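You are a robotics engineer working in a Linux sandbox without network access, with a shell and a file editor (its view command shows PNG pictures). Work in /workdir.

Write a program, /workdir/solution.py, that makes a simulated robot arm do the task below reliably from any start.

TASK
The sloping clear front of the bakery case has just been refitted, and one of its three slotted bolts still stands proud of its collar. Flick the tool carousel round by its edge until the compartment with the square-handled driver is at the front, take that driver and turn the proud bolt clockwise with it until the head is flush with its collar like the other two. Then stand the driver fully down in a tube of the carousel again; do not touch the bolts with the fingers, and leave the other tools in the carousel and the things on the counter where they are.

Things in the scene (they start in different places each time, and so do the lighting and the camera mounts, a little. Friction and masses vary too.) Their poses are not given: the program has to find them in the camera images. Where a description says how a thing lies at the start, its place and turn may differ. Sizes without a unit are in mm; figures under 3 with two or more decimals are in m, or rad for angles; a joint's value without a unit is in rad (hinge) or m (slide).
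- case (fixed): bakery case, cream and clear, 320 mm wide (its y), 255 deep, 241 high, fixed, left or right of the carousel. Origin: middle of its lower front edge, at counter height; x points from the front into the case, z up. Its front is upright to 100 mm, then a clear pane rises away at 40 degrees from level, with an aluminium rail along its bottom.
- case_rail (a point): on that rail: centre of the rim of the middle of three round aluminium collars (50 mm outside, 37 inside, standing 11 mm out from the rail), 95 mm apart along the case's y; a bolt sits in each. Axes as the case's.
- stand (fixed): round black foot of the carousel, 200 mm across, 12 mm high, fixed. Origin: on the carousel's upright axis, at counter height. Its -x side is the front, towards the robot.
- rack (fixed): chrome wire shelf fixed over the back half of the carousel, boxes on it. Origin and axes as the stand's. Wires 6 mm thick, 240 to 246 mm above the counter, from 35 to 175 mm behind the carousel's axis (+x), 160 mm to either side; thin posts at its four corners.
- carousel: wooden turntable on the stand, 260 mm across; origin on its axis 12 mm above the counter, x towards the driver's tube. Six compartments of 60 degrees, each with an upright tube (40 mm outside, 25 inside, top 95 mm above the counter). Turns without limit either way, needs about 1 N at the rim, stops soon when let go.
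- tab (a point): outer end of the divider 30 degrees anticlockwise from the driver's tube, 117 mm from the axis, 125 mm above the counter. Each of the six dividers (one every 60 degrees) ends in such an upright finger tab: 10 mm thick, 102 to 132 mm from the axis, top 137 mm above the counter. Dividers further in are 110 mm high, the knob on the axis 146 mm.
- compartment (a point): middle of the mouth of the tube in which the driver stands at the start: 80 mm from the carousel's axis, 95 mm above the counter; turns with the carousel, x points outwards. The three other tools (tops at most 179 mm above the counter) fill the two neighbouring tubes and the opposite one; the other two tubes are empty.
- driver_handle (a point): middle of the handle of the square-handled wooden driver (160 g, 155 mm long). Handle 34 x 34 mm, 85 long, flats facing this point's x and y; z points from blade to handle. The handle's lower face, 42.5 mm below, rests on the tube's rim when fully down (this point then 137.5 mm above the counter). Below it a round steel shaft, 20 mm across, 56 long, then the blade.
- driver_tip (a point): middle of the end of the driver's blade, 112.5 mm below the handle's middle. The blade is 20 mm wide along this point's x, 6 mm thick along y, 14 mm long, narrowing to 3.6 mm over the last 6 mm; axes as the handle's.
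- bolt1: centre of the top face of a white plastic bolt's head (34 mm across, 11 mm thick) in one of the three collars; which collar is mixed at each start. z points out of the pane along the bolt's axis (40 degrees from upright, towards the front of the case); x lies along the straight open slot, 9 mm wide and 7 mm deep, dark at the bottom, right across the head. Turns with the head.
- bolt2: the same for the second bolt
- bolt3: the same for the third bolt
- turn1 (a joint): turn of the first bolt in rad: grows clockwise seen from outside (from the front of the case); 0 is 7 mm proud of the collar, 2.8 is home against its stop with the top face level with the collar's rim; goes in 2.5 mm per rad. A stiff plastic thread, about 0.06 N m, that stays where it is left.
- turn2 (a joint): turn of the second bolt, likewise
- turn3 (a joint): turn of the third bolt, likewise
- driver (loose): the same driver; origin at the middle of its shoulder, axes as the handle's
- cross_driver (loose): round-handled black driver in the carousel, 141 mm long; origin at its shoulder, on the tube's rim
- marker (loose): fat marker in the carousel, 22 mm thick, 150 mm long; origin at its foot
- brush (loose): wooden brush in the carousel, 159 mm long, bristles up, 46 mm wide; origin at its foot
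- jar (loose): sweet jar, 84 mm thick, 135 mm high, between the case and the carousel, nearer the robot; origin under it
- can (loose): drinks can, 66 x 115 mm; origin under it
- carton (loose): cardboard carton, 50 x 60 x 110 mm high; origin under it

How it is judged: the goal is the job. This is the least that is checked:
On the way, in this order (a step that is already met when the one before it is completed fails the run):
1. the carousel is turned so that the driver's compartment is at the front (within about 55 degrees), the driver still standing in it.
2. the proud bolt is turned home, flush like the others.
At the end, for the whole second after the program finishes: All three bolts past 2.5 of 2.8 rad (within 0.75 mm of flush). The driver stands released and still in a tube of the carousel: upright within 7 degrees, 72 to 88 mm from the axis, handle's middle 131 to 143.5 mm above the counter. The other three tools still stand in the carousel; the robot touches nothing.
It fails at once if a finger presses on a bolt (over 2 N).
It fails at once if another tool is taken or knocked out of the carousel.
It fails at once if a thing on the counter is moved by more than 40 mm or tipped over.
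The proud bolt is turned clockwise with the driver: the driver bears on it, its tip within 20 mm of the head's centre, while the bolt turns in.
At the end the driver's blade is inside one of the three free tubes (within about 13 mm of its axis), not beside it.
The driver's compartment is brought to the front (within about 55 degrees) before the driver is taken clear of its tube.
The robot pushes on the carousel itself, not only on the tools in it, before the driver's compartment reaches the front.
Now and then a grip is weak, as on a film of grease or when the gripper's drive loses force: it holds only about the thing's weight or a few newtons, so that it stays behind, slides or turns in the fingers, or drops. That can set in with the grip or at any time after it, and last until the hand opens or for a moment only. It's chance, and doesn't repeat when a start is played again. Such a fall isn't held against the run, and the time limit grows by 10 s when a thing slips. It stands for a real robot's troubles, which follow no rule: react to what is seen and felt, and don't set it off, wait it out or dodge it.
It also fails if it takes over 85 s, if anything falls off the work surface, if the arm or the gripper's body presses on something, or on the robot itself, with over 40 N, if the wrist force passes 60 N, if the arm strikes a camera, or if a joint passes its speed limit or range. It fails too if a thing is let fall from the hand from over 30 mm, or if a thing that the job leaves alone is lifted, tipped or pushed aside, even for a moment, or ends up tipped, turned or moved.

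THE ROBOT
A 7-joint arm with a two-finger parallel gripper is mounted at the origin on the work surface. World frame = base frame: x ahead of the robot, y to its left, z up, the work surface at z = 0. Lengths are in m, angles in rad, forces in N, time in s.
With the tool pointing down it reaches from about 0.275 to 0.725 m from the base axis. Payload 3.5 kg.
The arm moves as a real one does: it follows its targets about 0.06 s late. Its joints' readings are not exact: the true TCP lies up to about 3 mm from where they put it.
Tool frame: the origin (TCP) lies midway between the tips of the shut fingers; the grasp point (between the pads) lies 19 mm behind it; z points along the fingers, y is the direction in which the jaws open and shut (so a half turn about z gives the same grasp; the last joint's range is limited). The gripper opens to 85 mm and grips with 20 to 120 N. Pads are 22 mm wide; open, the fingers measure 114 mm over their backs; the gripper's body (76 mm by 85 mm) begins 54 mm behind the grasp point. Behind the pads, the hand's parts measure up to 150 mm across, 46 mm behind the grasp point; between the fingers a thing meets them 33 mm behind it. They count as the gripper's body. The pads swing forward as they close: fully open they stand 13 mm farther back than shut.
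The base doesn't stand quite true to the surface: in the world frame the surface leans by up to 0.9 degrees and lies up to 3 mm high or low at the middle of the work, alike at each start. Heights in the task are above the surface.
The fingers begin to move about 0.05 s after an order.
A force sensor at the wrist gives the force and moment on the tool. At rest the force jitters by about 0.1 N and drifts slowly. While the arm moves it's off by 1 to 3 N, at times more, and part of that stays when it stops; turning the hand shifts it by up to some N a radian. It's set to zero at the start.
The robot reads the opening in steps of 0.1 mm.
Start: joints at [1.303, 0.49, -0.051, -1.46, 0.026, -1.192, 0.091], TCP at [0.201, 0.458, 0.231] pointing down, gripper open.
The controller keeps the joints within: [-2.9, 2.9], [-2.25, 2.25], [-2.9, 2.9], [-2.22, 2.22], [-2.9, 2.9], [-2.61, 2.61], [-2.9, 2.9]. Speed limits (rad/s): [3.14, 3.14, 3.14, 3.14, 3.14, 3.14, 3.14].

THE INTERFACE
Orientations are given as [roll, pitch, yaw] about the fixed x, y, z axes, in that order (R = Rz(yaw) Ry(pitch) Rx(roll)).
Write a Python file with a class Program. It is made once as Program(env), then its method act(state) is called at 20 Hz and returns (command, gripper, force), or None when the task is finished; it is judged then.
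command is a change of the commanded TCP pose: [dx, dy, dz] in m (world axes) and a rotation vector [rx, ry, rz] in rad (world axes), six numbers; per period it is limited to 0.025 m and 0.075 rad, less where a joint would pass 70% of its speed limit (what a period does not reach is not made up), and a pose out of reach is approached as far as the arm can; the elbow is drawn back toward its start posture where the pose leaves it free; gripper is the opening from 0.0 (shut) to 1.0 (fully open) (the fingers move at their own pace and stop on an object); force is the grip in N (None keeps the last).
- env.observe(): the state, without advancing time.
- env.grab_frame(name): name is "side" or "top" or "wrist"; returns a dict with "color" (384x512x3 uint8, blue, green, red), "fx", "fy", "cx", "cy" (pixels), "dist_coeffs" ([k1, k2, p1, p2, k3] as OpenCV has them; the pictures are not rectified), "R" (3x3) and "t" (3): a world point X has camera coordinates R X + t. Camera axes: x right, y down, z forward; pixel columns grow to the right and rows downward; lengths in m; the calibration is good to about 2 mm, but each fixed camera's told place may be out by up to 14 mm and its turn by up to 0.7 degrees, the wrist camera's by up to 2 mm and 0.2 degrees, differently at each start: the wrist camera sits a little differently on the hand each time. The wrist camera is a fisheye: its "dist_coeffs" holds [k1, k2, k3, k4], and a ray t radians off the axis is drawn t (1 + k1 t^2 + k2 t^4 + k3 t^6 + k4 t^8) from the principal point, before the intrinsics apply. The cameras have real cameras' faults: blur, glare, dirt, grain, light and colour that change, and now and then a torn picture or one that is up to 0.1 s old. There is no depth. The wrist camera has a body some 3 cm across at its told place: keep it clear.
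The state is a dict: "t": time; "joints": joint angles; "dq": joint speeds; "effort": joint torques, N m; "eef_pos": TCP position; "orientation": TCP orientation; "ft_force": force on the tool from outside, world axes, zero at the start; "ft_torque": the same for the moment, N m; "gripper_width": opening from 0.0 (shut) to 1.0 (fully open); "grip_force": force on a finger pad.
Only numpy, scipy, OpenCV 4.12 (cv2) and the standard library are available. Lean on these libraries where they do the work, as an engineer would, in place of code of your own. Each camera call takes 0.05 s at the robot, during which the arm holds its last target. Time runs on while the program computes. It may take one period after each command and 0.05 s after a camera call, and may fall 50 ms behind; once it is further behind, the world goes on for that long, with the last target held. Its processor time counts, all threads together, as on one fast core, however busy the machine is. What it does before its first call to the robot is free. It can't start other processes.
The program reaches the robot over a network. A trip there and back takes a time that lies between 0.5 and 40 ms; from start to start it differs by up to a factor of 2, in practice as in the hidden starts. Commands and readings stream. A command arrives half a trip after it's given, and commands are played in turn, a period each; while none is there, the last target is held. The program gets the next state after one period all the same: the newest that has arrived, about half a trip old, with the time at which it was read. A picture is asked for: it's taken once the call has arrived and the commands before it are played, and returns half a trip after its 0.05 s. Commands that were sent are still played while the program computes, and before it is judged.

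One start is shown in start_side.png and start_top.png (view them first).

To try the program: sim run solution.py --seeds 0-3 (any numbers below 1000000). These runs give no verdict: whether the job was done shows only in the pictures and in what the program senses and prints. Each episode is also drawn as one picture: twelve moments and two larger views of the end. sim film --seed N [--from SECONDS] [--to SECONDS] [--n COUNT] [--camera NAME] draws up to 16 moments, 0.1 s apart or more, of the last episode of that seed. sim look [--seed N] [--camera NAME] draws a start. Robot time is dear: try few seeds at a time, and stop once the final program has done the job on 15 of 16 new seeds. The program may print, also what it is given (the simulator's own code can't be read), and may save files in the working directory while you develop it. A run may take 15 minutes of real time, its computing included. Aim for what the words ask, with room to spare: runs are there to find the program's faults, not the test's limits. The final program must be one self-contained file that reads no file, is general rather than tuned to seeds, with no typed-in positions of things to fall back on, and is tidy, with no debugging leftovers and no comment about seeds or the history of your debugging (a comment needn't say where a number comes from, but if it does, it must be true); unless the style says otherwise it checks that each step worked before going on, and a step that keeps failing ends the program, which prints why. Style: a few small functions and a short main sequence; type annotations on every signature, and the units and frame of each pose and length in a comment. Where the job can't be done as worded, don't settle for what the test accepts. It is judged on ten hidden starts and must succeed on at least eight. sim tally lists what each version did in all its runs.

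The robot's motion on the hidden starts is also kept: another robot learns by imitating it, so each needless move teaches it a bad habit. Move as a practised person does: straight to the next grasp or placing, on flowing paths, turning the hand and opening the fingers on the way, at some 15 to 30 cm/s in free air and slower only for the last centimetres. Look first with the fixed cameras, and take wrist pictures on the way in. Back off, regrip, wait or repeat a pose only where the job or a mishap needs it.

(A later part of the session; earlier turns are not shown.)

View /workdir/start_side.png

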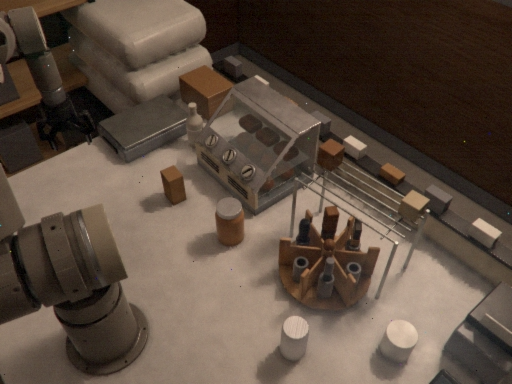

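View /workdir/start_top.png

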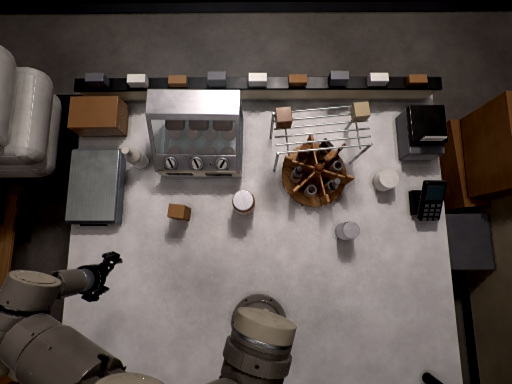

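```bash
cd /workdir && cat -n solution.py | sed -n 1,420p
```

```bash
cd /workdir && cat -n solution.py | sed -n 420,800p; cat hook.py; cat show.py; cat t17.py; ls data | head -100; sim tally
```

```text
     1	"""Turn the tool carousel, take the square-handled driver, screw the proud bolt home, put the driver back.
     2	
     3	Lengths are in m, angles in rad, forces in N, moments in N m, in the world frame unless a comment names another.
     4	A "pose" is the TCP's [x, y, z, tilt x, tilt y, spin]: the hand points down with its camera towards the heading
     5	`spin`, and is then tilted by the rotation vector (tilt x, tilt y, 0).
     6	A "placing" is an upright thing's [x, y, z, yaw].
     7	"Edges" are arrays (2, n, 3): n pairs of points, one just to either side of an outline.
     8	"""
     9	from __future__ import annotations
    10	
    11	import itertools
    12	from collections import deque
    13	from dataclasses import dataclass
    14	from typing import Any, Callable, Generator, Iterable, Sequence
    15	
    16	import cv2
    17	import numpy as np
    18	from scipy.optimize import minimize
    19	from scipy.spatial.transform import Rotation
    20	
    21	Array = np.ndarray
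    22	Score = Callable[[Array], Array]            # candidates (m, k) -> their merits (m,)
    23	Command = tuple[Array, float, float]
    24	Motion = Generator[Command, None, Any]      # yields one command per period
    25	
    26	UP = np.array([0.0, 0.0, 1.0])
    27	PERIOD = 0.05                               # s
    28	TRIES = 4
    29	
    30	# Carousel frame: origin on its axis at counter height, x towards the driver's tube.
    31	SECTOR = np.pi / 3
    32	TUBE_RADIUS, TUBE_TOP = 0.080, 0.095        # a tube's distance from the axis, height of its mouth
    33	TAB_TOP, HANDLE_TOP = 0.137, 0.180          # heights
    34	PUSH_RADIUS, PUSH_HEIGHT = 0.121, 0.119     # TCP while it pushes a tab
    35	HOP_RADIUS, HOP_HEIGHT = 0.128, 0.163       # TCP while it passes over the tabs
    36	HOVER_HEIGHT = 0.208                        # TCP while it passes over the tools
    37	SEATED = 0.025                              # driver's tip when it stands fully down
    38	CARRY_HEIGHT = 0.190                        # driver's tip while it passes over the tools and the counter's things
    39	# Bearings about the carousel's axis, counted from the front.
    40	FINGER_RANGE = np.radians(70)               # farther round, the hand would meet the rack
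    41	FINGER_LEAD = np.radians(7)                 # a pushed tab is this far ahead of the TCP
    42	FINGER_GAP = np.radians(15)                 # the fingers come down this far behind a tab
    43	FRONT = np.radians(20)                      # the driver counts as at the front within this
    44	
    45	# Where to try the tip when it meets the tube's rim: mm along and across the blade.
    46	TUBE_TRIALS = [(0, 0), (3.5, 0), (-3.5, 0), (0, 3), (0, -3), (7, 0), (-7, 0), (10.5, 0), (-10.5, 0)]
    47	
    48	# Driver frame: origin on its axis between the pads, z towards the tip, x along the blade.
    49	HANDLE_END, SHOULDER, SHAFT_END, TIP = -0.024, 0.061, 0.117, 0.131
    50	HALF_HANDLE = 0.017
    51	GRASP_POINT = -0.019                        # tool z
    52	JAWS_OPEN, JAWS_EMPTY = 0.60, 0.28          # shares of the full opening; the handle takes 0.40
    53	GRIP, HARD_GRIP = 70.0, 120.0
    54	
    55	# Pane frame: x up the slope, y along the rail, z out of the pane.
    56	PANE_SLOPE = np.radians(40)
    57	DRIVER_SLOPE = np.radians(32)               # a little more upright than the bolt: spares the elbow and the wrist
    58	RAIL_HEIGHT = 0.131                         # collars' rims above the counter, measured with the wrist camera
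    59	BOLT_SPACING, SLOT_DEPTH = 0.095, 0.007
    60	THREAD_LEAD = 0.0025                        # m per rad
    61	SLOT_ANGLES = np.arange(18) * np.pi / 18    # about the pane's z, from its x
    62	FLUSH = 0.15                                # a bolt with less turn than this left is home
    63	
    64	
    65	class Failed(Exception):
    66	    """A step cannot be done."""
    67	
    68	
    69	class Slipped(Exception):
    70	    """The driver has shifted in the fingers."""
    71	
    72	
    73	class Dropped(Exception):
    74	    """The driver is no longer between the fingers."""
    75	
    76	
    77	# ---------------------------------------------------------------- geometry
    78	
    79	def wrap(angle: Any, period: float = 2 * np.pi) -> Any:
    80	    return (angle + period / 2) % period - period / 2
    81	
    82	
    83	def nearest(angle: float, wanted: float, period: float) -> float:
    84	    """The angle, give or take whole periods, that is closest to the wanted one."""
    85	    return wanted + wrap(angle - wanted, period)
    86	
    87	
    88	def heading(yaw: float) -> Array:
    89	    return np.array([np.cos(yaw), np.sin(yaw), 0.0])
    90	
    91	
    92	def about(axis: Sequence[float], angles: Any) -> Array:
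    93	    """Rotation matrices about one axis."""
    94	    return Rotation.from_rotvec(np.multiply.outer(angles, axis)).as_matrix()
    95	
    96	
    97	def pane_axes(yaw: float, slope: float = PANE_SLOPE) -> Array:
    98	    """Axes (columns) of the pane of a case that is turned by `yaw`."""
    99	    return Rotation.from_euler("yz", [-slope, yaw]).as_matrix()
   100	
   101	
   102	def attitude(pose: Array) -> Rotation:
   103	    return Rotation.from_rotvec([pose[3], pose[4], 0]) * Rotation.from_euler("xz", [np.pi, pose[5]])
   104	
   105	
   106	def to_pose(position: Array, turn: Rotation, near_spin: float) -> Array:
   107	    tilt = Rotation.align_vectors([turn.apply(UP)], [-UP])[0]
   108	    x, y, _ = (tilt.inv() * turn).apply([1, 0, 0])
   109	    return np.r_[position, tilt.as_rotvec()[:2], nearest(np.arctan2(y, x), near_spin, 2 * np.pi)]
   110	
   111	
   112	def difference(pose: Array, base: Array) -> Array:
   113	    """Shift and rotation vector that lead from `base` to `pose`."""
   114	    return np.r_[pose[:3] - base[:3], (attitude(pose) * attitude(base).inv()).as_rotvec()]
   115	
   116	
   117	def transform(points: Array, turns: Array, shifts: Array) -> Array:
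   118	    """Points (..., 3) under each of m rigid motions: (m, ..., 3)."""
   119	    moved = points.reshape(-1, 3) @ turns.transpose(0, 2, 1) + shifts[:, None]
   120	    return moved.reshape((len(shifts),) + points.shape)
   121	
   122	
   123	def place(points: Array, placings: Array) -> Array:
   124	    return transform(points, about(UP, placings[:, 3]), placings[:, :3])
   125	
   126	
   127	def tube_placing(carousel: Array) -> Array:
   128	    """The driver's tube at counter height."""
   129	    return carousel + np.r_[TUBE_RADIUS * heading(carousel[3]), 0]
   130	
   131	
   132	def level_grid(centre: Array, half: Sequence[float], cell: float) -> Array:
   133	    """Points (rows, columns, 3) of a level rectangle; rows run through x, columns through y."""
   134	    x, y = np.meshgrid(*(np.arange(-h, h + cell / 2, cell) for h in half), indexing="ij")
   135	    return centre + np.stack([x, y, 0 * x], -1)
   136	
   137	
   138	def line(start: Sequence[float], end: Sequence[float], outwards: Sequence[float], count: int) -> Array:
   139	    """Edges along a line; the first point of each pair is the inner one."""
   140	    return np.linspace(start, end, count) + np.multiply.outer([-1, 1], outwards)[:, None]
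   141	
   142	
   143	def ring(centre: Sequence[float], radius: float, gap: float, count: int) -> Array:
   144	    """Edges round a circle about z; a negative gap swaps inner and outer."""
   145	    spokes = about(UP, np.arange(count) * 2 * np.pi / count)[:, :, 0]
   146	    return np.multiply.outer([radius - gap, radius + gap], spokes) + centre
   147	
   148	
   149	def join(*edges: Array) -> Array:
   150	    return np.concatenate(edges, axis=1)
   151	
   152	
   153	def repeat(edges: Array, angles: Iterable[float]) -> Array:
   154	    return join(*(edges @ about(UP, angle).T for angle in angles))
   155	
   156	
   157	# ---------------------------------------------------------------- pictures
   158	
   159	class View:
   160	    """A camera frame redrawn as a pinhole picture aimed at `target` (focal length and size in pixels)."""
   161	
   162	    def __init__(self, frame: dict, target: Array, focal: float, size: int) -> None:
   163	        R, t, distortion = frame["R"], frame["t"], np.asarray(frame["dist_coeffs"], float)
   164	        lens = cv2.fisheye if len(distortion) == 4 else cv2
   165	        camera = np.array([[frame["fx"], 0, frame["cx"]], [0, frame["fy"], frame["cy"]], [0, 0, 1]])
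   166	        pinhole = np.array([[focal, 0, size / 2], [0, focal, size / 2], [0, 0, 1]])
   167	        aim = Rotation.align_vectors([UP], [R @ target + t])[0].as_matrix()
   168	        maps = lens.initUndistortRectifyMap(camera, distortion, aim, pinhole, (size, size), cv2.CV_32FC1)
   169	        colour = cv2.remap(frame["color"], *maps, cv2.INTER_CUBIC).astype(np.float32)
   170	        self.tone = np.log(cv2.GaussianBlur(colour, (0, 0), 0.8) + 20)    # logs: contrasts don't depend on exposure
   171	        blue, green, red = cv2.split(self.tone)
   172	        self.grey, self.brown, self.red = (blue + green + red) / 3, red - blue, red - green
   173	        self.projection = pinhole @ aim @ np.column_stack([R, t])
   174	        self.eye = -R.T @ t
   175	
   176	    def sample(self, image: Array, points: Array) -> Array:
   177	        pixels = cv2.perspectiveTransform(points.reshape(-1, points.shape[-2], 3).astype(np.float32), self.projection)
   178	        values = cv2.remap(image, pixels, None, cv2.INTER_LINEAR, borderMode=cv2.BORDER_REPLICATE)
   179	        return values.reshape(points.shape[:-1] + image.shape[2:])
   180	
   181	    def contrast(self, image: Array, edges: Array, scale: float) -> Array:
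   182	        """How much higher the image is inside than outside each of m sets of edges, -1 to 1."""
   183	        values = self.sample(image, edges)
   184	        return np.tanh((values[:, 0] - values[:, 1]) / scale).mean(-1)
   185	
   186	    def sharpness(self, edges: Array, shading: float = 0.4, scale: float = 0.25) -> Array:
   187	        """How much the colour changes across each of m sets of edges, 0 to 1; brightness counts by `shading`."""
   188	        values = self.sample(self.tone, edges)
   189	        step = values[:, 0] - values[:, 1]
   190	        step -= (1 - shading) * step.mean(-1, keepdims=True)
   191	        return np.tanh(np.linalg.norm(step, axis=-1) / scale).mean(-1)
   192	
   193	
   194	def search(score: Score, centre: Array, spans: Sequence[float], counts: Sequence[int]) -> Array:
   195	    """The best candidate on a grid of centre +- spans."""
   196	    grid = centre + np.array(list(itertools.product(*(np.linspace(-s, s, n) for s, n in zip(spans, counts)))))
   197	    return grid[score(grid).argmax()]
   198	
   199	
   200	def polish(score: Score, start: Array, steps: Sequence[float]) -> tuple[Array, float]:
   201	    """The best candidate near `start`, and its merit."""
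   202	    n = len(steps)
   203	    options = dict(initial_simplex=np.eye(n + 1, n) - 0.2, xatol=0.03, fatol=1e-3, maxfev=160)
   204	    best = minimize(lambda u: -score((start + u * steps)[None])[0], np.zeros(n), method="Nelder-Mead", options=options)
   205	    return start + best.x * steps, -best.fun
   206	
   207	
   208	def correlate(image: Array, kernel: Array) -> Array:
   209	    return cv2.filter2D(image, -1, kernel.astype(np.float32))
   210	
   211	
   212	# ---------------------------------------------------------------- finding the carousel
   213	
   214	def spot_carousel(top: dict) -> Array:
   215	    """Rough placing of the carousel: the most disc-like brown patch within reach in the top picture."""
   216	    cell, middle = 0.005, np.array([0.47, 0, 0.04])     # the middle of the reach ahead, just above the turntable
   217	    view, grid = View(top, middle, 320, 360), level_grid(middle, (0.32, 0.6), cell)
   218	    brown = view.sample(view.brown, grid)
   219	    radius = np.linalg.norm(level_grid(0 * UP, (0.16, 0.16), cell), axis=-1)
   220	    disc, around = radius < 0.13, (radius > 0.135) & (radius < 0.16)
   221	    match = correlate(np.clip((brown - np.median(brown)) / 0.25, 0, 1), disc / disc.sum() - around / around.sum())
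   222	    match[np.linalg.norm(grid, axis=-1) > 0.75] = 0
   223	    if match.max() < 0.35:
   224	        raise Failed("no carousel in the top picture")
   225	    return np.r_[grid.reshape(-1, 3)[match.argmax(), :2], 0, 0]
   226	
   227	
   228	def carousel_edges(gap: float) -> Array:
   229	    """Tab tops and tube rims in the carousel frame, wood on the inner side."""
   230	    tab = join(line([0.132, -0.003, TAB_TOP], [0.132, 0.003, TAB_TOP], [gap, 0, 0], 3),
   231	               *(line([0.106, y, TAB_TOP], [0.130, y, TAB_TOP], [0, np.sign(y) * gap, 0], 4) for y in (-0.005, 0.005)))
   232	    rim = ring([TUBE_RADIUS, 0, TUBE_TOP], 0.020, -gap, 10)
   233	    return repeat(join(repeat(tab, [SECTOR / 2]), rim), SECTOR * np.arange(6))
   234	
   235	
   236	def fit_carousel(view: View, guess: Array, span: float) -> Array:
   237	    """Placing of the carousel within `span` of the guess, and within half a sector of its yaw."""
   238	    def wooden(gap: float) -> Score:
   239	        edges = join(carousel_edges(gap), ring([0, 0, 0.024], 0.13, gap, 36))
   240	        return lambda p: view.contrast(view.brown, place(edges, p), 0.4)
   241	
   242	    count = round(span / 0.003) + 1
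   243	    placing = search(wooden(0.005), guess, (span, span, 0, 0.49), (count, count, 1, 15))
   244	    placing = search(wooden(0.003), placing, (0.004, 0.004, 0, 0.04), (5, 5, 1, 5))
   245	    mouths = repeat(ring([TUBE_RADIUS, 0, TUBE_TOP], 0.0125, 0.0015, 8), SECTOR * np.arange(6))
   246	    edges = join(carousel_edges(0.0015), mouths)
   247	    placing, merit = polish(lambda p: view.sharpness(place(edges, p)), placing, (0.0015, 0.0015, -0.004, 0.015))
   248	    if merit < 0.25:
   249	        raise Failed("the carousel is not clear in the wrist picture")
   250	    return placing
   251	
   252	
   253	def face_driver(view: View, carousel: Array) -> Array:
   254	    """The placing turned to the tube that has a reddish handle above it and two empty tubes 120 degrees away."""
   255	    turned = carousel + np.outer(np.arange(6), [0, 0, 0, SECTOR])
   256	    core = np.array(list(itertools.product((0.073, 0.087), (-0.007, 0.007), (0.15, 0.16, 0.17, 0.178))))
   257	    red = np.median(view.sample(view.red, place(core, turned)), axis=-1)
   258	    empty = -view.contrast(view.grey, place(ring([TUBE_RADIUS, 0, TUBE_TOP], 0.0115, 0.0045, 16), turned), 0.4)
   259	    return turned[np.argmax(8 * red - empty + np.roll(empty, 2) + np.roll(empty, -2))]
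   260	
   261	
   262	def fit_rack_yaw(view: View, carousel: Array) -> float:
   263	    """Yaw of the stand, from the rack's front wire, which is darker than the counter behind it."""
   264	    wire = np.linspace([0.035, -0.15, 0.243], [0.035, 0.15, 0.243], 40)     # stand frame
   265	    edges = join(*(np.array([wire, wire + [dx, 0, 0]]) for dx in (-0.007, 0.007)))
   266	    return search(lambda p: -view.contrast(view.grey, place(edges, p), 1.0),
   267	                  np.r_[carousel[:3], 0], (0.004, 0, 0, 0.3), (5, 1, 1, 61))[3]
   268	
   269	
   270	def fit_handle(view: View, carousel: Array) -> tuple[Array, bool]:
   271	    """Placing of the standing driver, its yaw along the blade, and whether it does stand fully down in its tube."""
   272	    def at(p: Array) -> Array:
   273	        return np.insert(p, 2, carousel[2], axis=-1)
   274	
   275	    def outlined(p: Array) -> Array:
   276	        return view.sharpness(place(edges, at(p)))
   277	
   278	    side = line([HALF_HANDLE, -0.013, HANDLE_TOP], [HALF_HANDLE, 0.013, HANDLE_TOP], [0.0015, 0, 0], 6)
   279	    edges = repeat(side, np.arange(4) * np.pi / 2)
   280	    rough = search(outlined, tube_placing(carousel)[[0, 1, 3]], (0.005, 0.005, 0.74), (7, 7, 17))
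   281	    best, merit = polish(outlined, rough, (0.001, 0.001, 0.05))
   282	    placing = at(best)
   283	    face = place(level_grid(HANDLE_TOP * UP, (0.012, 0.012), 0.0015), placing[None])[0]
   284	    # The grain on the handle's end runs parallel to the blade, which itself is hidden in the tube.
   285	    along, across = (np.abs(np.diff(np.median(view.sample(view.grey, face), axis), 2)).mean() for axis in (0, 1))
   286	    placing[3] += np.pi / 2 * (across > 1.6 * along)
   287	    redness = np.median(view.sample(view.red, face)) - np.median(view.red)
   288	    return placing, merit > 0.45 and redness > 0.03
   289	
   290	
   291	def fit_mouth(view: View, carousel: Array) -> Array:
   292	    """The driver's empty tube at counter height, from its own rim."""
   293	    def outlined(p: Array) -> Array:
   294	        return view.sharpness(place(edges, np.insert(p, [2, 2], tube[2:], axis=1)), 0.7, 0.4)
   295	
   296	    tube = tube_placing(carousel)
   297	    edges = join(*(ring(TUBE_TOP * UP, radius, 0.0015, 32) for radius in (0.0125, 0.020)))
   298	    return np.r_[polish(outlined, search(outlined, tube[:2], (0.004, 0.004), (9, 9)), (0.0005, 0.0005))[0], tube[2]]
   299	
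   300	
   301	# ---------------------------------------------------------------- finding the bolts
   302	
   303	def bolt_maps(view: View, grid: Array, cell: float, yaw: float) -> tuple[Array, Array]:
   304	    """On a level grid: the match of a slotted head at each of SLOT_ANGLES, and that of a round collar."""
   305	    def inside(margin: Array) -> Array:
   306	        return np.clip(margin / cell + 0.5, 0, 1)
   307	
   308	    grey, axes, ray = view.sample(view.grey, grid), pane_axes(yaw), grid.mean((0, 1)) - view.eye
   309	    offsets = level_grid(0 * UP, [round(0.033 / cell) * cell] * 2, cell)
   310	    on_pane = (offsets - np.multiply.outer(offsets @ axes[:, 2], ray / (ray @ axes[:, 2]))) @ axes
   311	    x, y = on_pane[..., 0], on_pane[..., 1]
   312	    radius = np.hypot(x, y)
   313	    window = inside(0.022 - radius) / inside(0.022 - radius).sum()
   314	    spread = np.sqrt(np.maximum(correlate(grey ** 2, window) - correlate(grey, window) ** 2, 0) + 0.03 ** 2)
   315	    slotted = []
   316	    for angle in SLOT_ANGLES:
   317	        head = inside(0.017 - radius) * (0.4 - inside(0.0045 - np.abs(y * np.cos(angle) - x * np.sin(angle))))
   318	        head -= (head * window).sum()
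   319	        slotted.append(correlate(grey, head * window / np.sqrt((head ** 2 * window).sum())) / spread)
   320	    # Gradients as complex numbers of twice their angle, so that dark and bright rings match alike.
   321	    slope, radial = ((gx + 1j * gy) ** 2 for gx, gy in (np.gradient(grey), np.gradient(radius)))
   322	    slope /= np.abs(slope) + 0.03 ** 2
   323	    radial = np.exp(1j * np.angle(radial)) * inside(0.028 - radius) * inside(radius - 0.015)
   324	    radial /= np.abs(radial).sum()
   325	    return np.array(slotted), correlate(slope.real, radial.real) + correlate(slope.imag, radial.imag)
   326	
   327	
   328	def find_rail(view: View, guess: Array, spans: Sequence[float], cell: float) -> tuple[Array, Array]:
   329	    """Placing of the middle collar within (x, y, yaw) spans of the guess, and each bolt's match at SLOT_ANGLES."""
   330	    grid = level_grid(guess[:3], (spans[0] + 0.03, spans[1] + BOLT_SPACING + 0.01), cell)
   331	    slotted, collared = bolt_maps(view, grid, cell, guess[3])
   332	    single = slotted.max(0) + collared
   333	    loose = cv2.dilate(single, np.ones((3, 3)))
   334	    allowed = (np.abs(grid - guess[:3])[..., :2] <= spans[:2]).all(-1)
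   335	    rows = []
   336	    for yaw in guess[3] + np.arange(-spans[2], spans[2] + 0.01, 0.03):
   337	        stride = np.rint(heading(yaw + np.pi / 2)[:2] * BOLT_SPACING / cell).astype(int)
   338	        match = allowed * (single + np.roll(loose, stride, (0, 1)) + np.roll(loose, -stride, (0, 1))) / 3
   339	        rows.append((match.max(), yaw, np.unravel_index(match.argmax(), match.shape), stride))
   340	    merit, yaw, middle, stride = max(rows, key=lambda row: row[0])
   341	    if merit < 0.55:
   342	        raise Failed("the bolts are not clear in the picture")
   343	    cells = (np.clip(middle + k * stride, 2, None) for k in (-1, 0, 1))
   344	    return np.r_[grid[middle], yaw], np.array([slotted[:, i - 2:i + 3, j - 2:j + 3].max((1, 2)) for i, j in cells])
   345	
   346	
   347	def odd_one_out(matches: Array) -> int:
   348	    """Index of the proud bolt: the slots of the two that are home lie alike."""
   349	    return int(np.argmax([(matches.sum(0) - own).max() + own.max() for own in matches]))
   350	
   351	
   352	@dataclass
   353	class Bolt:
   354	    rail: Array         # placing of the middle collar's rim
   355	    index: int          # which collar, counted along the case's y
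   356	    slot: float         # angle of its slot about the pane's z
   357	    home: float         # the same for the bolts that are home
   358	
   359	    @property
   360	    def turn_left(self) -> float:
   361	        return (self.slot - self.home + FLUSH) % np.pi - FLUSH
   362	
   363	    @property
   364	    def head(self) -> Array:
   365	        """Centre of the head's top face."""
   366	        return self.rail[:3] + pane_axes(self.rail[3]) @ [0, (self.index - 1) * BOLT_SPACING,
   367	                                                          THREAD_LEAD * self.turn_left]
   368	
   369	
   370	def read_slots(rail: Array, matches: Array, index: int) -> Bolt:
   371	    return Bolt(rail, index, SLOT_ANGLES[matches[index].argmax()], SLOT_ANGLES[(matches.sum(0) - matches[index]).argmax()])
   372	
   373	
   374	def fit_bolt(view: View, rough: Bolt) -> Bolt:
   375	    """Sharpen the rough bolt: the whole row gives range, yaw and home angle, then the bolt alone its centre."""
   376	    ray = rough.rail[:3] - view.eye
   377	    basis = np.vstack([pane_axes(rough.rail[3]).T[:2], ray / np.linalg.norm(ray)])
   378	    slot = repeat(line([-0.013, 0.0045, -0.002], [0.013, 0.0045, -0.002], [0, 0.0017, 0], 9), [0, np.pi])
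   379	    head, collar = ring(0 * UP, 0.017, 0.0013, 20), ring(0 * UP, 0.025, 0.0013, 20)
   380	
   381	    def merit(p: Array, which: Array) -> Array:
   382	        """p: shift of the rail along `basis`, its yaw, the home angle, the slot's angle."""
   383	        bolt = Bolt(np.r_[rough.rail[:3] + p[:3] @ basis, p[3]], rough.index, p[5], p[4])
   384	        axes, proud = pane_axes(p[3]), which == bolt.index
   385	        rims = bolt.rail[:3] + np.outer(which - 1, BOLT_SPACING * axes[:, 1])
   386	        tops, turns = np.where(proud[:, None], bolt.head, rims), axes @ about(UP, np.where(proud, p[5], p[4]))
   387	        circles = np.concatenate([transform(head, turns, tops), transform(collar, turns, rims)])
   388	        return (view.sharpness(circles).mean() - view.contrast(view.grey, transform(slot, turns, tops), 0.4).mean())[None]
   389	
   390	    row, _ = polish(lambda p: merit(p[0], np.arange(3)), np.r_[0, 0, 0, rough.rail[3], rough.home, rough.slot],
   391	                    (0.002, 0.002, 0.005, 0.02, 0.1, 0.1))
   392	    own, _ = polish(lambda p: merit(np.r_[p[0, :2], row[2:5], p[0, 2]], np.array([rough.index])), row[[0, 1, 5]],
   393	                    (0.001, 0.001, 0.05))
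   394	    return Bolt(np.r_[rough.rail[:3] + np.r_[own[:2], row[2]] @ basis, row[3]], rough.index, own[2], row[4])
   395	
   396	
   397	# ---------------------------------------------------------------- seeing the hand
   398	
   399	def fit_fingertips(view: View) -> Array:
   400	    """How far from their true place (tool frame) the shut fingertips appear: the error of the camera's told place."""
   401	    x, half, gap = 0.008, 0.007, 0.001      # the tips' outline as the camera sees it, in the tool frame
   402	    edges = join(line([x, -0.005, 0], [x, 0.005, 0], [gap, 0, 0], 8),
   403	                 *(line([x, y, -0.0045], [x, y, -0.001], [0, np.sign(y) * gap, 0], 4) for y in (-half, half)))
   404	    return search(lambda p: -view.contrast(view.grey, place(edges, p), 1.0),
   405	                  np.zeros(4), (0.003, 0.003, 0, 0), (25, 25, 1, 1))[:3]
   406	
   407	
   408	def in_hand(points: Array, holds: Array) -> Array:
   409	    """Driver-frame points in the tool frame. A hold is [slide along tool z, pitch about tool y]."""
   410	    return transform(points, about([0, 1, 0], holds[:, 1]), np.outer(GRASP_POINT + holds[:, 0], UP))
   411	
   412	
   413	def handle_edges(gap: float) -> tuple[Array, Array]:
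   414	    """The held handle's outline in the wrist picture (driver frame): sides and shoulder, then its end by the palm."""
   415	    h, a, end = HALF_HANDLE, HALF_HANDLE - 0.004, HANDLE_END        # its corners are rounded
   416	    body = join(*(line([a, y, end + 0.008], [a, y, SHOULDER - 0.005], [0, np.sign(y) * gap, 0], 12) for y in (-h, h)),
   417	                *(line([-a, y, end + 0.004], [a, y, end + 0.004], [0, np.sign(y) * gap, 0], 7) for y in (-h, h)),
   418	                line([h, -0.012, SHOULDER - 0.004], [h, 0.012, SHOULDER - 0.004], [1.4 * gap, 0, 0], 14))
   419	    return body, line([0.001 - h, -0.010, end + 0.001], [0.001 - h, 0.012, end + 0.001], [-gap, 0, 0], 10)
   420
```

```text
   420	
   421	
   422	def find_hold(view: View) -> Array:
   423	    """The hold that a picture in the tool frame shows, however far the driver has slipped."""
   424	    def merit(holds: Array) -> Array:
   425	        return (view.sharpness(in_hand(body, holds), 0.7, 0.5) + 0.3 * view.sharpness(in_hand(shaft, holds), 0.7, 0.5)
   426	                + 0.7 * view.contrast(view.red, in_hand(near, holds), 0.2)
   427	                - 0.2 * view.contrast(view.grey, in_hand(end, holds), 0.5))
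   428	
   429	    (body, end), near, wide = handle_edges(0.001), join(*handle_edges(0.0015)), join(*handle_edges(0.003))
   430	    shaft = ring([0, 0, SHAFT_END], 0.010, 0.0015, 48)
   431	    shaft = shaft[:, (shaft[0, :, 0] > 0.002) & (np.abs(shaft[0, :, 1]) > 0.003)]
   432	    hold = search(lambda p: view.contrast(view.red, in_hand(wide, p), 0.2), np.array([0.009, 0]), (0.021, 0.6), (15, 31))
   433	    return polish(merit, search(merit, hold, (0.007, 0.14), (11, 19)), (0.001, 0.01))[0]
   434	
   435	
   436	# ---------------------------------------------------------------- the robot
   437	
   438	class Robot:
   439	    """Moves along a smoothed trail of goals, takes pictures and keeps track of how the driver is held."""
   440	
   441	    SMOOTHING = np.hanning(10)[1:-1] / np.hanning(10).sum()
   442	    TURN_SPEED = 1.25       # rad/s
   443	
   444	    def __init__(self, env: Any) -> None:
   445	        self.env, self.state = env, env.observe()
   446	        self.goal = self.pose(self.state["orientation"][2])
   447	        self.trail = np.tile(self.goal, (len(self.SMOOTHING), 1))
   448	        self.sent = deque([self.goal] * 5, maxlen=5)    # the latest poses commanded
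   449	        self.error = np.zeros(6)                        # of the arm against those, its lag allowed for
   450	        self.correcting = True                          # off while the driver is in a slot or a tube
   451	        self.jaws, self.grip = 1.0, GRIP
   452	        self.hold: Array | None = None
   453	        self.rest_force = np.zeros(3)                   # the sensor's reading at the last standstill
   454	        frame = env.grab_frame("wrist")
   455	        self.mount = {"R": frame["R"] @ attitude(self.goal).as_matrix(), "t": frame["t"] + frame["R"] @ self.goal[:3]}
   456	        self.mount_error = np.zeros(3)                  # camera frame
   457	
   458	    def pose(self, near_spin: float) -> Array:
   459	        return to_pose(self.state["eef_pos"], Rotation.from_euler("xyz", self.state["orientation"]), near_spin)
   460	
   461	    def tick(self) -> Command:
   462	        if self.hold is not None and self.state["gripper_width"] < JAWS_EMPTY:
   463	            self.hold = None
   464	            raise Dropped
   465	        if np.linalg.norm(self.state["ft_force"]) > 40:
   466	            raise Failed("the hand has run into something")
   467	        self.trail = np.vstack([self.trail[1:], self.goal])
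   468	        command, measured = self.SMOOTHING @ self.trail, self.pose(self.goal[5])
   469	        lagging = np.linspace(self.sent[-2], self.sent[-4], 9)
   470	        self.error = difference(lagging[np.linalg.norm((lagging - measured) * [5, 5, 5, 1, 1, 1], axis=1).argmin()], measured)
   471	        change = difference(command, self.sent[-1]) + 0.1 * self.correcting * self.error
   472	        self.sent.append(command)
   473	        self.grip = HARD_GRIP if self.grip_is_weak() else self.grip
   474	        return change, self.jaws, self.grip
   475	
   476	    def straying(self) -> bool:
   477	        return np.linalg.norm(self.error[:3]) > 0.015 or np.linalg.norm(self.error[3:]) > 0.1
   478	
   479	    def skip_to(self, pose: Array) -> None:
   480	        """Make `pose` the next command, without smoothing."""
   481	        self.goal = self.trail[:] = pose
   482	
   483	    def route(self, pose: Array, speed: float) -> Array:
   484	        change = pose - self.goal
   485	        duration = max(np.linalg.norm(change[:3]) / speed, np.linalg.norm(change[3:]) / self.TURN_SPEED, PERIOD)
   486	        return np.linspace(self.goal, pose, int(np.ceil(duration / PERIOD - 1e-6)) + 1)[1:]
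   487	
   488	    def move(self, pose: Array, speed: float = 0.28) -> Motion:
   489	        """Head for the pose (speed in m/s). Returns before the arm is there, so that moves flow into each other."""
   490	        for self.goal in self.route(pose, speed):
   491	            yield self.tick()
   492	            if self.straying():
   493	                yield self.tick()
   494	
   495	    def settle(self, periods: int = 10) -> Motion:
   496	        for _ in range(periods):
   497	            yield self.tick()
   498	        for _ in range(40):
   499	            if not self.straying():
   500	                self.rest_force = self.state["ft_force"]
   501	                return
   502	            yield self.tick()
   503	        raise Failed("the arm cannot reach its pose")
   504	
   505	    def feel(self, legs: Sequence[tuple[Array, float]], inwards: Array) -> Motion:
   506	        """Follow (pose, speed) legs until something pushes back against `inwards`; returns whether it did."""
   507	        for pose, speed in [*legs, *[(legs[-1][0], 1.0)] * len(self.trail)]:
   508	            for self.goal in self.route(pose, speed):
   509	                yield self.tick()
   510	                if (self.rest_force - self.state["ft_force"]) @ inwards > 4:
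   511	                    self.skip_to(self.sent[-4])
   512	                    return True
   513	        return False
   514	
   515	    def picture(self) -> dict:
   516	        frame = self.env.grab_frame("wrist")
   517	        return frame | {"t": frame["t"] + self.mount_error}
   518	
   519	    def hand_view(self, frame: dict) -> View:
   520	        """The wrist picture in the tool frame."""
   521	        return View(frame | self.mount | {"t": self.mount["t"] + self.mount_error}, GRASP_POINT * UP, 300, 240)
   522	
   523	    def calibrate(self, frame: dict) -> dict:
   524	        """Correct the camera's place from a picture of the shut fingers; returns that picture, corrected."""
   525	        correction = self.mount["R"] @ fit_fingertips(self.hand_view(frame))
   526	        self.mount_error = self.mount_error + correction
   527	        return frame | {"t": frame["t"] + correction}
   528	
   529	    def update_hold(self, frame: dict) -> None:
   530	        """Small differences from the known hold are averaged as noise, larger ones are believed."""
   531	        seen = find_hold(self.hand_view(frame))
   532	        self.hold = seen if (np.abs(seen - self.hold) > [0.003, 0.025]).any() else (seen + self.hold) / 2
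   533	
   534	    def check_hold(self) -> None:
   535	        if (np.abs(self.hold) > [0.009, 0.12]).any():
   536	            raise Slipped
   537	
   538	    def grip_is_weak(self) -> bool:
   539	        return self.hold is not None and self.state["grip_force"] < 0.8 * GRIP
   540	
   541	    def holding_tip(self, tip: Array, tilt: Array, spin: float) -> Array:
   542	        """The pose that puts the driver's tip at `tip`, the driver itself being tilted and spun as a pose is."""
   543	        turn = attitude(np.r_[tip, tilt, spin]) * Rotation.from_rotvec([0, -self.hold[1], 0])
   544	        return to_pose(tip - turn.apply(in_hand(TIP * UP, self.hold[None])[0]), turn, spin)
   545	
   546	    def tip(self) -> Array:
   547	        """Where the last command puts the driver's tip."""
   548	        return self.sent[-1][:3] + attitude(self.sent[-1]).apply(in_hand(TIP * UP, self.hold[None])[0])
   549	
   550	
   551	@dataclass
   552	class Scene:
   553	    carousel: Array             # placing
   554	    bolt: Bolt
   555	    stand_yaw: float = 0.0
   556	    blade: float = 0.0          # yaw of the standing driver's blade in the carousel frame
   557	    bolt_home: bool = False
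   558	
   559	    @property
   560	    def bearing(self) -> float:
   561	        """Angle of the driver's tube from the front."""
   562	        return wrap(self.carousel[3] - self.stand_yaw - np.pi)
   563	
   564	    def refit_carousel(self, view: View) -> None:
   565	        """The height, which one picture gives least well, is averaged with the one known."""
   566	        self.carousel += (fit_carousel(view, self.carousel, 0.006) - self.carousel) * [1, 1, 0.35, 1]
   567	
   568	
   569	def carousel_view(frame: dict, scene: Scene) -> View:
   570	    return View(frame, scene.carousel[:3] + 0.1 * UP, 220, 400)
   571	
   572	
   573	def retake(robot: Robot, read: Callable[[dict], Any]) -> Any:
   574	    """What `read` makes of a wrist picture; a spoilt picture is taken again."""
   575	    for _ in range(TRIES - 1):
   576	        try:
   577	            return read(robot.picture())
   578	        except Failed:
   579	            continue
   580	    return read(robot.picture())
   581	
   582	
   583	# ---------------------------------------------------------------- the steps
   584	
   585	def survey(env: Any) -> Scene:
   586	    """Rough places of the carousel and the proud bolt, from the top camera."""
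   587	    for attempt in range(TRIES):
   588	        try:
   589	            top = env.grab_frame("top")
   590	            carousel = spot_carousel(top)
   591	            beside = np.array([carousel[0], carousel[1] - np.sign(carousel[1]) * 0.46, RAIL_HEIGHT, 0])
   592	            rail, matches = find_rail(View(top, beside[:3], 400, 260), beside, (0.15, 0.13, 0.24), 0.003)
   593	            return Scene(carousel, read_slots(rail, matches, odd_one_out(matches)))
   594	        except Failed:
   595	            if attempt == TRIES - 1:
   596	                raise
   597	
   598	
   599	def approach_carousel(robot: Robot, scene: Scene) -> Motion:
   600	    """Come up to the carousel's front with shut fingers and look under the rack for the driver."""
   601	    def read(frame: dict) -> None:
   602	        view = carousel_view(robot.calibrate(frame), scene)
   603	        scene.carousel = face_driver(view, fit_carousel(view, scene.carousel, 0.036))
   604	        scene.stand_yaw = fit_rack_yaw(view, scene.carousel)
   605	        scene.blade = fit_handle(view, scene.carousel)[0][3] - scene.carousel[3]
   606	
   607	    robot.jaws = 0.0
   608	    yield from robot.move(np.r_[scene.carousel[:3] + [-0.165, 0, 0.21], 0, 0, 0])
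   609	    yield from robot.settle()
   610	    retake(robot, read)
   611	
   612	
   613	def flick(robot: Robot, scene: Scene) -> Motion:
   614	    """Push tabs along the front of the carousel, in one stroke or two, until the driver is at the front."""
   615	    way = -np.sign(scene.bearing)       # below, bearings count positive in the direction of the push
   616	
   617	    def finger(bearing: float, radius: float, height: float) -> Array:
   618	        yaw = scene.stand_yaw + way * bearing
   619	        return np.r_[scene.carousel[:3] - radius * heading(yaw) + height * UP, 0, 0, yaw]
   620	
   621	    def arc(start: float, end: float, radius: float, height: float) -> Motion:
   622	        steps = int(np.ceil(abs(end - start) / (Robot.TURN_SPEED * PERIOD)))
   623	        for bearing in np.linspace(start, end, steps + 1):
   624	            yield from robot.move(finger(bearing, radius, height), 0.25)
   625	
   626	    robot.jaws, last_tab, at = 0.0, FINGER_RANGE + FINGER_LEAD, None
   627	    while way * scene.bearing < -FRONT:
   628	        to_go = -way * scene.bearing
   629	        tabs = np.sort(wrap(SECTOR * (np.arange(6) + 0.5) - to_go))
   630	        tabs = tabs[tabs > FINGER_GAP - FINGER_RANGE]
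   631	        enough = tabs[last_tab - tabs > to_go - FRONT]
   632	        tab = enough[-1] if len(enough) else tabs[0]
   633	        push, start = min(to_go, last_tab - tab), tab - FINGER_GAP
   634	        yield from arc(start if at is None else at, start, HOP_RADIUS, HOP_HEIGHT)
   635	        yield from robot.move(finger(start, PUSH_RADIUS, PUSH_HEIGHT), 0.16)
   636	        at = tab + push - FINGER_LEAD
   637	        yield from arc(start, at, PUSH_RADIUS, PUSH_HEIGHT)
   638	        yield from robot.settle(2)
   639	        scene.carousel[3] += way * push
   640	        at -= FINGER_GAP
   641	    if at is not None:
   642	        yield from robot.move(finger(at, HOP_RADIUS, HOVER_HEIGHT), 0.25)
   643	
   644	
   645	def grasp_spin(scene: Scene) -> float:
   646	    """The spin that lays the blade along the tool's x, the camera over the carousel."""
   647	    return nearest(scene.carousel[3] + scene.blade, scene.stand_yaw + scene.bearing, np.pi)
   648	
   649	
   650	def visit_driver(robot: Robot, scene: Scene) -> Motion:
   651	    """Hover over the driver's tube with open fingers; returns the driver's placing if it stands there, else None."""
   652	    def read(frame: dict) -> tuple[Array, bool]:
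   653	        view = carousel_view(frame, scene)
   654	        scene.refit_carousel(view)
   655	        return fit_handle(view, scene.carousel)
   656	
   657	    robot.jaws, robot.correcting = JAWS_OPEN, True
   658	    yield from robot.move(np.r_[tube_placing(scene.carousel)[:3] + HOVER_HEIGHT * UP, 0, 0, grasp_spin(scene)])
   659	    yield from robot.settle()
   660	    for _ in range(TRIES):
   661	        placing, standing = retake(robot, read)
   662	        if standing:
   663	            scene.blade = placing[3] - scene.carousel[3]
   664	            return placing
   665	    return None
   666	
   667	
   668	def take_driver(robot: Robot, scene: Scene, driver: Array) -> Motion:
   669	    """Grasp the standing driver from above and lift it clear."""
   670	    def raised(height: float) -> Array:
   671	        return np.r_[driver[:3] + (HANDLE_TOP + HANDLE_END + GRASP_POINT + height) * UP, 0, 0, grasp_spin(scene)]
   672	
   673	    yield from robot.move(raised(0.053), 0.15)
   674	    yield from robot.move(raised(0), 0.15)
   675	    yield from robot.settle(7)
   676	    robot.jaws, robot.grip, robot.correcting = 0.0, GRIP, False
   677	    for _ in range(12):
   678	        yield robot.tick()
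   679	        if robot.state["grip_force"] > 0.9 * GRIP:
   680	            break
   681	    robot.hold = np.zeros(2)
   682	    yield from robot.move(raised(0.08), 0.2)
   683	    robot.update_hold(robot.picture())
   684	    robot.check_hold()
   685	    if robot.grip_is_weak():
   686	        raise Slipped
   687	    yield from robot.move(raised(CARRY_HEIGHT - SEATED), 0.25)
   688	    robot.correcting = True
   689	
   690	
   691	def at_bolt(robot: Robot, bolt: Bolt, out: float, spin: float, aside: Array | float = 0.0) -> Array:
   692	    """The pose with the driver's tip `out` from the head's top face along the bolt's axis, shifted by `aside`."""
   693	    axes = pane_axes(bolt.rail[3])
   694	    return robot.holding_tip(bolt.head + out * axes[:, 2] + aside, -DRIVER_SLOPE * axes[:2, 1], spin)
   695	
   696	
   697	def before_bolt(robot: Robot, bolt: Bolt, spin: float) -> Array:
   698	    """The pose from which the camera sees the bolt past the driver."""
   699	    return at_bolt(robot, bolt, 0.055, spin, -0.012 * pane_axes(bolt.rail[3]) @ heading(spin - bolt.rail[3]))
   700	
   701	
   702	def slot_spin(bolt: Bolt) -> float:
   703	    """The spin that lays the blade along the slot and centres the coming turn in the last joint's range."""
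   704	    x, y, _ = bolt.head + 0.47 * pane_axes(bolt.rail[3], DRIVER_SLOPE)[:, 2]    # the wrist
   705	    return nearest(bolt.rail[3] + bolt.slot, 1.4 * np.arctan2(y, x) + bolt.turn_left / 2 + 0.1, np.pi)
   706	
   707	
   708	def waypoint(carousel_end: Array, case_end: Array) -> Array:
   709	    """A pose between the two that keeps the hand high and upright for long, and so the wrist away from the base."""
   710	    return carousel_end + (case_end - carousel_end) * [0.65, 0.65, 0, 0.4, 0.4, 0.65]
   711	
   712	
   713	def look_at_bolt(robot: Robot, scene: Scene) -> None:
   714	    """Update the bolt and the hold from a wrist picture."""
   715	    def read(frame: dict) -> None:
   716	        view = View(frame, scene.bolt.rail[:3], 240, 300)
   717	        rail, matches = find_rail(view, scene.bolt.rail, (0.04, 0.04, 0.06), 0.0025)
   718	        scene.bolt = fit_bolt(view, read_slots(rail, matches, scene.bolt.index))
   719	        robot.update_hold(frame)
   720	
   721	    retake(robot, read)
   722	
   723	
   724	def turn_bolt(robot: Robot, bolt: Bolt, spin: float) -> Motion:
   725	    """Turn clockwise, leaning lightly on the bolt, until its stop is felt; returns the spin reached."""
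   726	    axis = pane_axes(bolt.rail[3], DRIVER_SLOPE)[:, 2]
   727	    if not (yield from robot.feel([(at_bolt(robot, bolt, 0.010, spin), 0.12), (at_bolt(robot, bolt, 0.001, spin), 0.03),
   728	                                   (at_bolt(robot, bolt, -0.018, spin), 0.015)], -axis)):
   729	        return spin
   730	    robot.correcting = False
   731	    entry = (robot.goal - at_bolt(robot, bolt, 0, spin))[:3] @ pane_axes(bolt.rail[3])[:, 2]
   732	    rest_torque, turned, rate, out, aside = robot.state["ft_torque"], 0.0, 0.0, entry, np.zeros(3)
   733	    # The extra quarter turn lets a blade that has landed across the slot drop into it.
   734	    while turned < bolt.turn_left + np.pi / 2 + 0.5 and not robot.straying():
   735	        if (robot.state["ft_torque"] - rest_torque) @ axis > 0.22:
   736	            break
   737	        rate = min(rate + 0.25, np.clip(3 * (bolt.turn_left + 0.15 - turned), 0.4, Robot.TURN_SPEED))
   738	        turned += rate * PERIOD
   739	        force = robot.state["ft_force"] - robot.rest_force
   740	        sideways = force - (force @ axis) * axis
   741	        aside = np.clip(aside + 6e-5 * (sideways - np.clip(sideways, -3, 3)), -0.004, 0.004)
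   742	        out += np.clip(5e-5 * (force @ axis - 3.5), -0.0004, 0.0005) - THREAD_LEAD * rate * PERIOD
   743	        out = np.clip(out, -SLOT_DEPTH - THREAD_LEAD * bolt.turn_left - 0.012,
   744	                      entry + 0.002 - THREAD_LEAD * min(turned, bolt.turn_left))
   745	        robot.skip_to(at_bolt(robot, bolt, out, spin - turned, aside))
   746	        yield robot.tick()
   747	    spin -= turned - 0.12       # ease the blade off the slot's walls
   748	    yield from robot.move(at_bolt(robot, bolt, out + 0.001, spin, aside))
   749	    yield from robot.move(at_bolt(robot, bolt, out + 0.02, spin, aside), 0.1)
   750	    robot.correcting = True
   751	    return spin
   752	
   753	
   754	def drive_bolt(robot: Robot, scene: Scene) -> Motion:
   755	    """Carry the driver to the proud bolt and turn that until a picture shows it home."""
   756	    spin = slot_spin(scene.bolt)
   757	    yield from robot.move(waypoint(robot.goal, before_bolt(robot, scene.bolt, spin)))
   758	    robot.update_hold(robot.picture())
   759	    robot.check_hold()
   760	    for _ in range(TRIES + 1):
   761	        yield from robot.move(before_bolt(robot, scene.bolt, spin), 0.22)
   762	        yield from robot.settle()
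   763	        look_at_bolt(robot, scene)
   764	        scene.bolt_home = scene.bolt.turn_left < FLUSH
   765	        if scene.bolt_home:
   766	            return
   767	        robot.check_hold()
   768	        entry_spin = slot_spin(scene.bolt)
   769	        if abs(wrap(entry_spin - spin, np.pi)) < 0.4 and abs(entry_spin - spin) < np.pi:
   770	            entry_spin = nearest(entry_spin, spin, np.pi)
   771	        spin = yield from turn_bolt(robot, scene.bolt, entry_spin)
   772	    raise Failed("the bolt does not go home")
   773	
   774	
   775	def put_back(robot: Robot, scene: Scene) -> Motion:
   776	    """Stand the driver in its tube, let go and rise."""
   777	    def over_tube(height: float, aside: Array | float = 0.0) -> Array:
   778	        return robot.holding_tip(tube_placing(scene.carousel)[:3] + height * UP + aside, np.zeros(2), spin)
   779	
   780	    def tip_height() -> float:
   781	        return robot.tip()[2] - scene.carousel[2]
   782	
   783	    def read(frame: dict) -> None:
   784	        scene.refit_carousel(carousel_view(frame, scene))
   785	        robot.update_hold(frame)
   786	
   787	    robot.skip_to(robot.sent[-1])
   788	    spin, inwards = robot.goal[5], scene.stand_yaw + scene.bearing
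   789	    if np.linalg.norm((robot.tip() - tube_placing(scene.carousel)[:3])[:2]) > 0.03:
   790	        spin = np.clip(spin, inwards - 0.7, inwards + 0.7)
   791	        yield from robot.move(waypoint(over_tube(CARRY_HEIGHT), robot.goal), 0.25)
   792	        yield from robot.move(over_tube(CARRY_HEIGHT))
   793	    if tip_height() > TUBE_TOP:
   794	        robot.correcting = True
   795	        yield from robot.move(over_tube(TUBE_TOP + 0.03), 0.2)
   796	        yield from robot.settle()
   797	        retake(robot, read)
   798	    legs = [(TUBE_TOP + 0.008, 0.1), (TUBE_TOP - 0.020, 0.025), (SEATED + 0.008, 0.12), (SEATED - 0.014, 0.025)]
   799	    for along, across in TUBE_TRIALS:
   800	        aside = 0.001 * (along * heading(spin) + across * heading(spin + np.pi / 2))

# ---- development logging
import pickle as _pk, sys as _sys, time as _time, traceback as _tb
np.set_printoptions(precision=4,suppress=True,linewidth=200)
_LOG=dict(ticks=[],frames=[],calls=[])
_P=Program
def _trace(name):
    f=globals()[name]
    def g(*a,**k):
        r=f(*a,**k); _LOG['calls'].append((_NOW[0],name,pickle_copy(r))); return r
    globals()[name]=g
def pickle_copy(r): return vars(r).copy() if hasattr(r,'rail') else _pk.loads(_pk.dumps(r))
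_NOW=[0]
for _n in ('spot_carousel','fit_carousel','face_driver','fit_rack_yaw','fit_handle','fit_bolt','fit_fingertips','find_hold','odd_one_out','polish'): _trace(_n)
class _Env:
    def __init__(s,e): s.e=e
    def observe(s): return s.e.observe()
    def grab_frame(s,n):
        f=s.e.grab_frame(n); _LOG['frames'].append(dict(f,name=n,time=_NOW[0])); return f
class Program(_P):
    def __init__(s,env): super().__init__(_Env(env))
    def act(s,st):
        _NOW[0]=st['t']
        try: r=super().act(st)
        except Exception: _tb.print_exc(file=_sys.stdout); r=None
        g=s.motion; names=[]
        while g is not None and hasattr(g,'gi_code'): names.append(g.gi_code.co_name); g=g.gi_yieldfrom
        rb=s.robot
        _LOG['ticks'].append((st,rb.sent[-1].copy(),None if rb.hold is None else rb.hold.copy(),'/'.join(names[1:]),rb.error.copy(),rb.jaws))
        if r is None or len(_LOG['ticks'])%200==0:
            c=[x[2] for x in _LOG['calls'] if x[1]=='spot_carousel'][0]; _LOG['mount']=(rb.mount,rb.mount_error)
            name=f'r_{c[0]*1000:.0f}_{c[1]*1000:.0f}_{int(_LOG["frames"][1]["color"].mean())}'
            _pk.dump(_LOG,open(f'/workdir/data/{name}.pkl','wb'))
            if r is None:
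                T=_LOG['ticks']; w=[(round(a[0]['t'],1),round(a[0]['grip_force'])) for a,b in zip(T[1:],T) if a[2] is not None and abs(a[0]['grip_force']-b[0]['grip_force'])>9]
                print(name,'grip jumps',w,'holds',[np.round(c[2]*1e3).astype(int).tolist() for c in _LOG['calls'] if c[1]=='find_hold'])
        return r
import sys,pickle,glob
from solution import *
np.set_printoptions(precision=1,suppress=True,linewidth=220)
L=pickle.load(open(glob.glob(f'data/{sys.argv[1]}*')[0],'rb'))
if len(sys.argv)==2:
    ev=[];last=None
    for st,c,h,tag,e,j in L['ticks']:
        k=tag.split('/'); k='/'.join(k[:2]) if len(k)>2 else k[0]
        if k!=last: ev.append((st['t'],f'== {k} q={np.round(st["joints"],1)} hold={None if h is None else h*1e3}'))
        last=k
    for t,n,r in L['calls']:
        if n=='polish': continue
        if n=='fit_bolt': r=f"{r['rail']*1e3} {r['index']} slot {r['slot']:.2f} home {r['home']:.2f}"
        elif isinstance(r,tuple): r=f'{r[0]*1e3} {r[1]}'
        elif isinstance(r,np.ndarray): r=r*1e3
        ev.append((t+1e-3,f'   {n} {r}'))
    for t,s in sorted(ev,key=lambda e:e[0]): print(f'{t:.2f}',s)
else:
    a,b=map(float,sys.argv[2:4]); k=int(sys.argv[4]) if len(sys.argv)>4 else 1
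    for st,c,h,tag,e,j in [x for x in L['ticks'] if a<=x[0]['t']<=b][::k]:
        z=Rotation.from_euler('xyz',st['orientation']).apply(UP)
        print(f"{st['t']:.2f}",tag[-18:],c[:3]*1e3,f'{c[5]:.2f}',(st['eef_pos']-c[:3])*1e3,'F',st['ft_force'],f"Fz {st['ft_force']@z:.1f} Tz {st['ft_torque']@z:.2f}",'T',st['ft_torque']*10,f"{st['gripper_width']*85:.1f} {st['grip_force']:.0f}")
import sys,pickle,glob
from solution import *
np.set_printoptions(precision=1,suppress=True,linewidth=250)
ims=[]
for n in sorted(glob.glob('data/r_*')):
    L=pickle.load(open(n,'rb')); m,e=L['mount']; row=[]
    for f in L['frames']:
        h=[x for x in L['ticks'] if x[0]['t']<f['time']]
        if f['name']=='wrist' and h and h[-1][2] is not None:
            row.append(find_hold(View(f|m|{'t':m['t']+e},GRASP_POINT*UP,300,240))*1e3)
            if h[-1][3].startswith('put_back'):
                c=[x[2] for x in L['calls'] if x[1]=='fit_carousel' and x[0]==f['time']][0]; v=View(f|{'t':f['t']+e},c[:3]+.1*UP,220,400); t=fit_mouth(v,c)
                hs=[x[2][0][:2] for x in L['calls'] if x[1]=='fit_handle'][1:]
                print('   mouth-global',(t-tube_placing(c)[:3])[:2]*1e3,'handles-mouth',*((np.array(hs)-t[:2])*1e3))
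                im=v.sample(np.clip(np.exp(v.tone)-20,0,255).astype(np.uint8),level_grid(t+TUBE_TOP*UP,(.03,.03),.0002))
                for r in(62,100): cv2.circle(im,(150,150),r,(0,255,0),1)
                ims.append(im)
    print(n,*np.array(row).T)
ims+=[ims[0]*0]*4
cv2.imwrite('data/m.png',np.vstack([np.hstack(ims[i:i+4]) for i in range(0,len(ims)-4,4)]))
e_515_-245.pkl
e_515_100.pkl
e_550_-270.pkl
m.png
m2.png
m_b1.png
m_b2.png
m_c1.png
m_c2.png
m_side.png
m_top.png
p0.pkl
q0.pkl
q1.pkl
q2.pkl
q3.pkl
r_470_-280_111.pkl
r_475_175_110.pkl
r_480_225_84.pkl
r_480_270_107.pkl
r_515_-245_128.pkl
r_515_100_90.pkl
r_520_-210_138.pkl
r_550_-270_105.pkl
side.png
side_1.png
side_10.png
side_11.png
side_12.png
side_13.png
side_14.png
side_15.png
side_16.png
side_17.png
side_18.png
side_19.png
side_2.png
side_20.png
side_21.png
side_22.png
side_23.png
side_24.png
side_25.png
side_26.png
side_27.png
side_28.png
side_29.png
side_3.png
side_30.png
side_31.png
side_32.png
side_33.png
side_34.png
side_35.png
side_36.png
side_37.png
side_38.png
side_39.png
side_4.png
side_40.png
side_5.png
side_6.png
side_7.png
side_8.png
side_9.png
top.png
top_1.png
top_10.png
top_11.png
top_12.png
top_13.png
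top_14.png
top_15.png
top_16.png
top_17.png
top_18.png
top_19.png
top_2.png
top_20.png
top_21.png
top_22.png
top_23.png
top_24.png
top_25.png
top_26.png
top_27.png
top_28.png
top_29.png
top_3.png
top_30.png
top_31.png
top_32.png
top_33.png
top_34.png
top_35.png
top_36.png
top_37.png
top_38.png
top_39.png
top_4.png
version 1, probe.py: 1 runs, on seeds 0; peak wrist force 0 N, highest fall 0 mm, largest shift of a thing to be left alone 0 mm
version 2, probe2.py: 4 runs, on seeds 1-4; peak wrist force 8 N, highest fall 0 mm, largest shift of a thing to be left alone 0 mm
version 3, exp1.py: 3 runs, on seeds 1-3; peak wrist force 18 N, highest fall 0 mm, largest shift of a thing to be left alone 0 mm
version 4, dev.py: 3 runs, on seeds 1-3; peak wrist force 51 N, highest fall 0 mm, largest shift of a thing to be left alone 0 mm
version 5, dev.py: 6 runs, on seeds 3-8; peak wrist force 35 N, highest fall 0 mm, largest shift of a thing to be left alone 0 mm
The program as it stands hasn't run.
```

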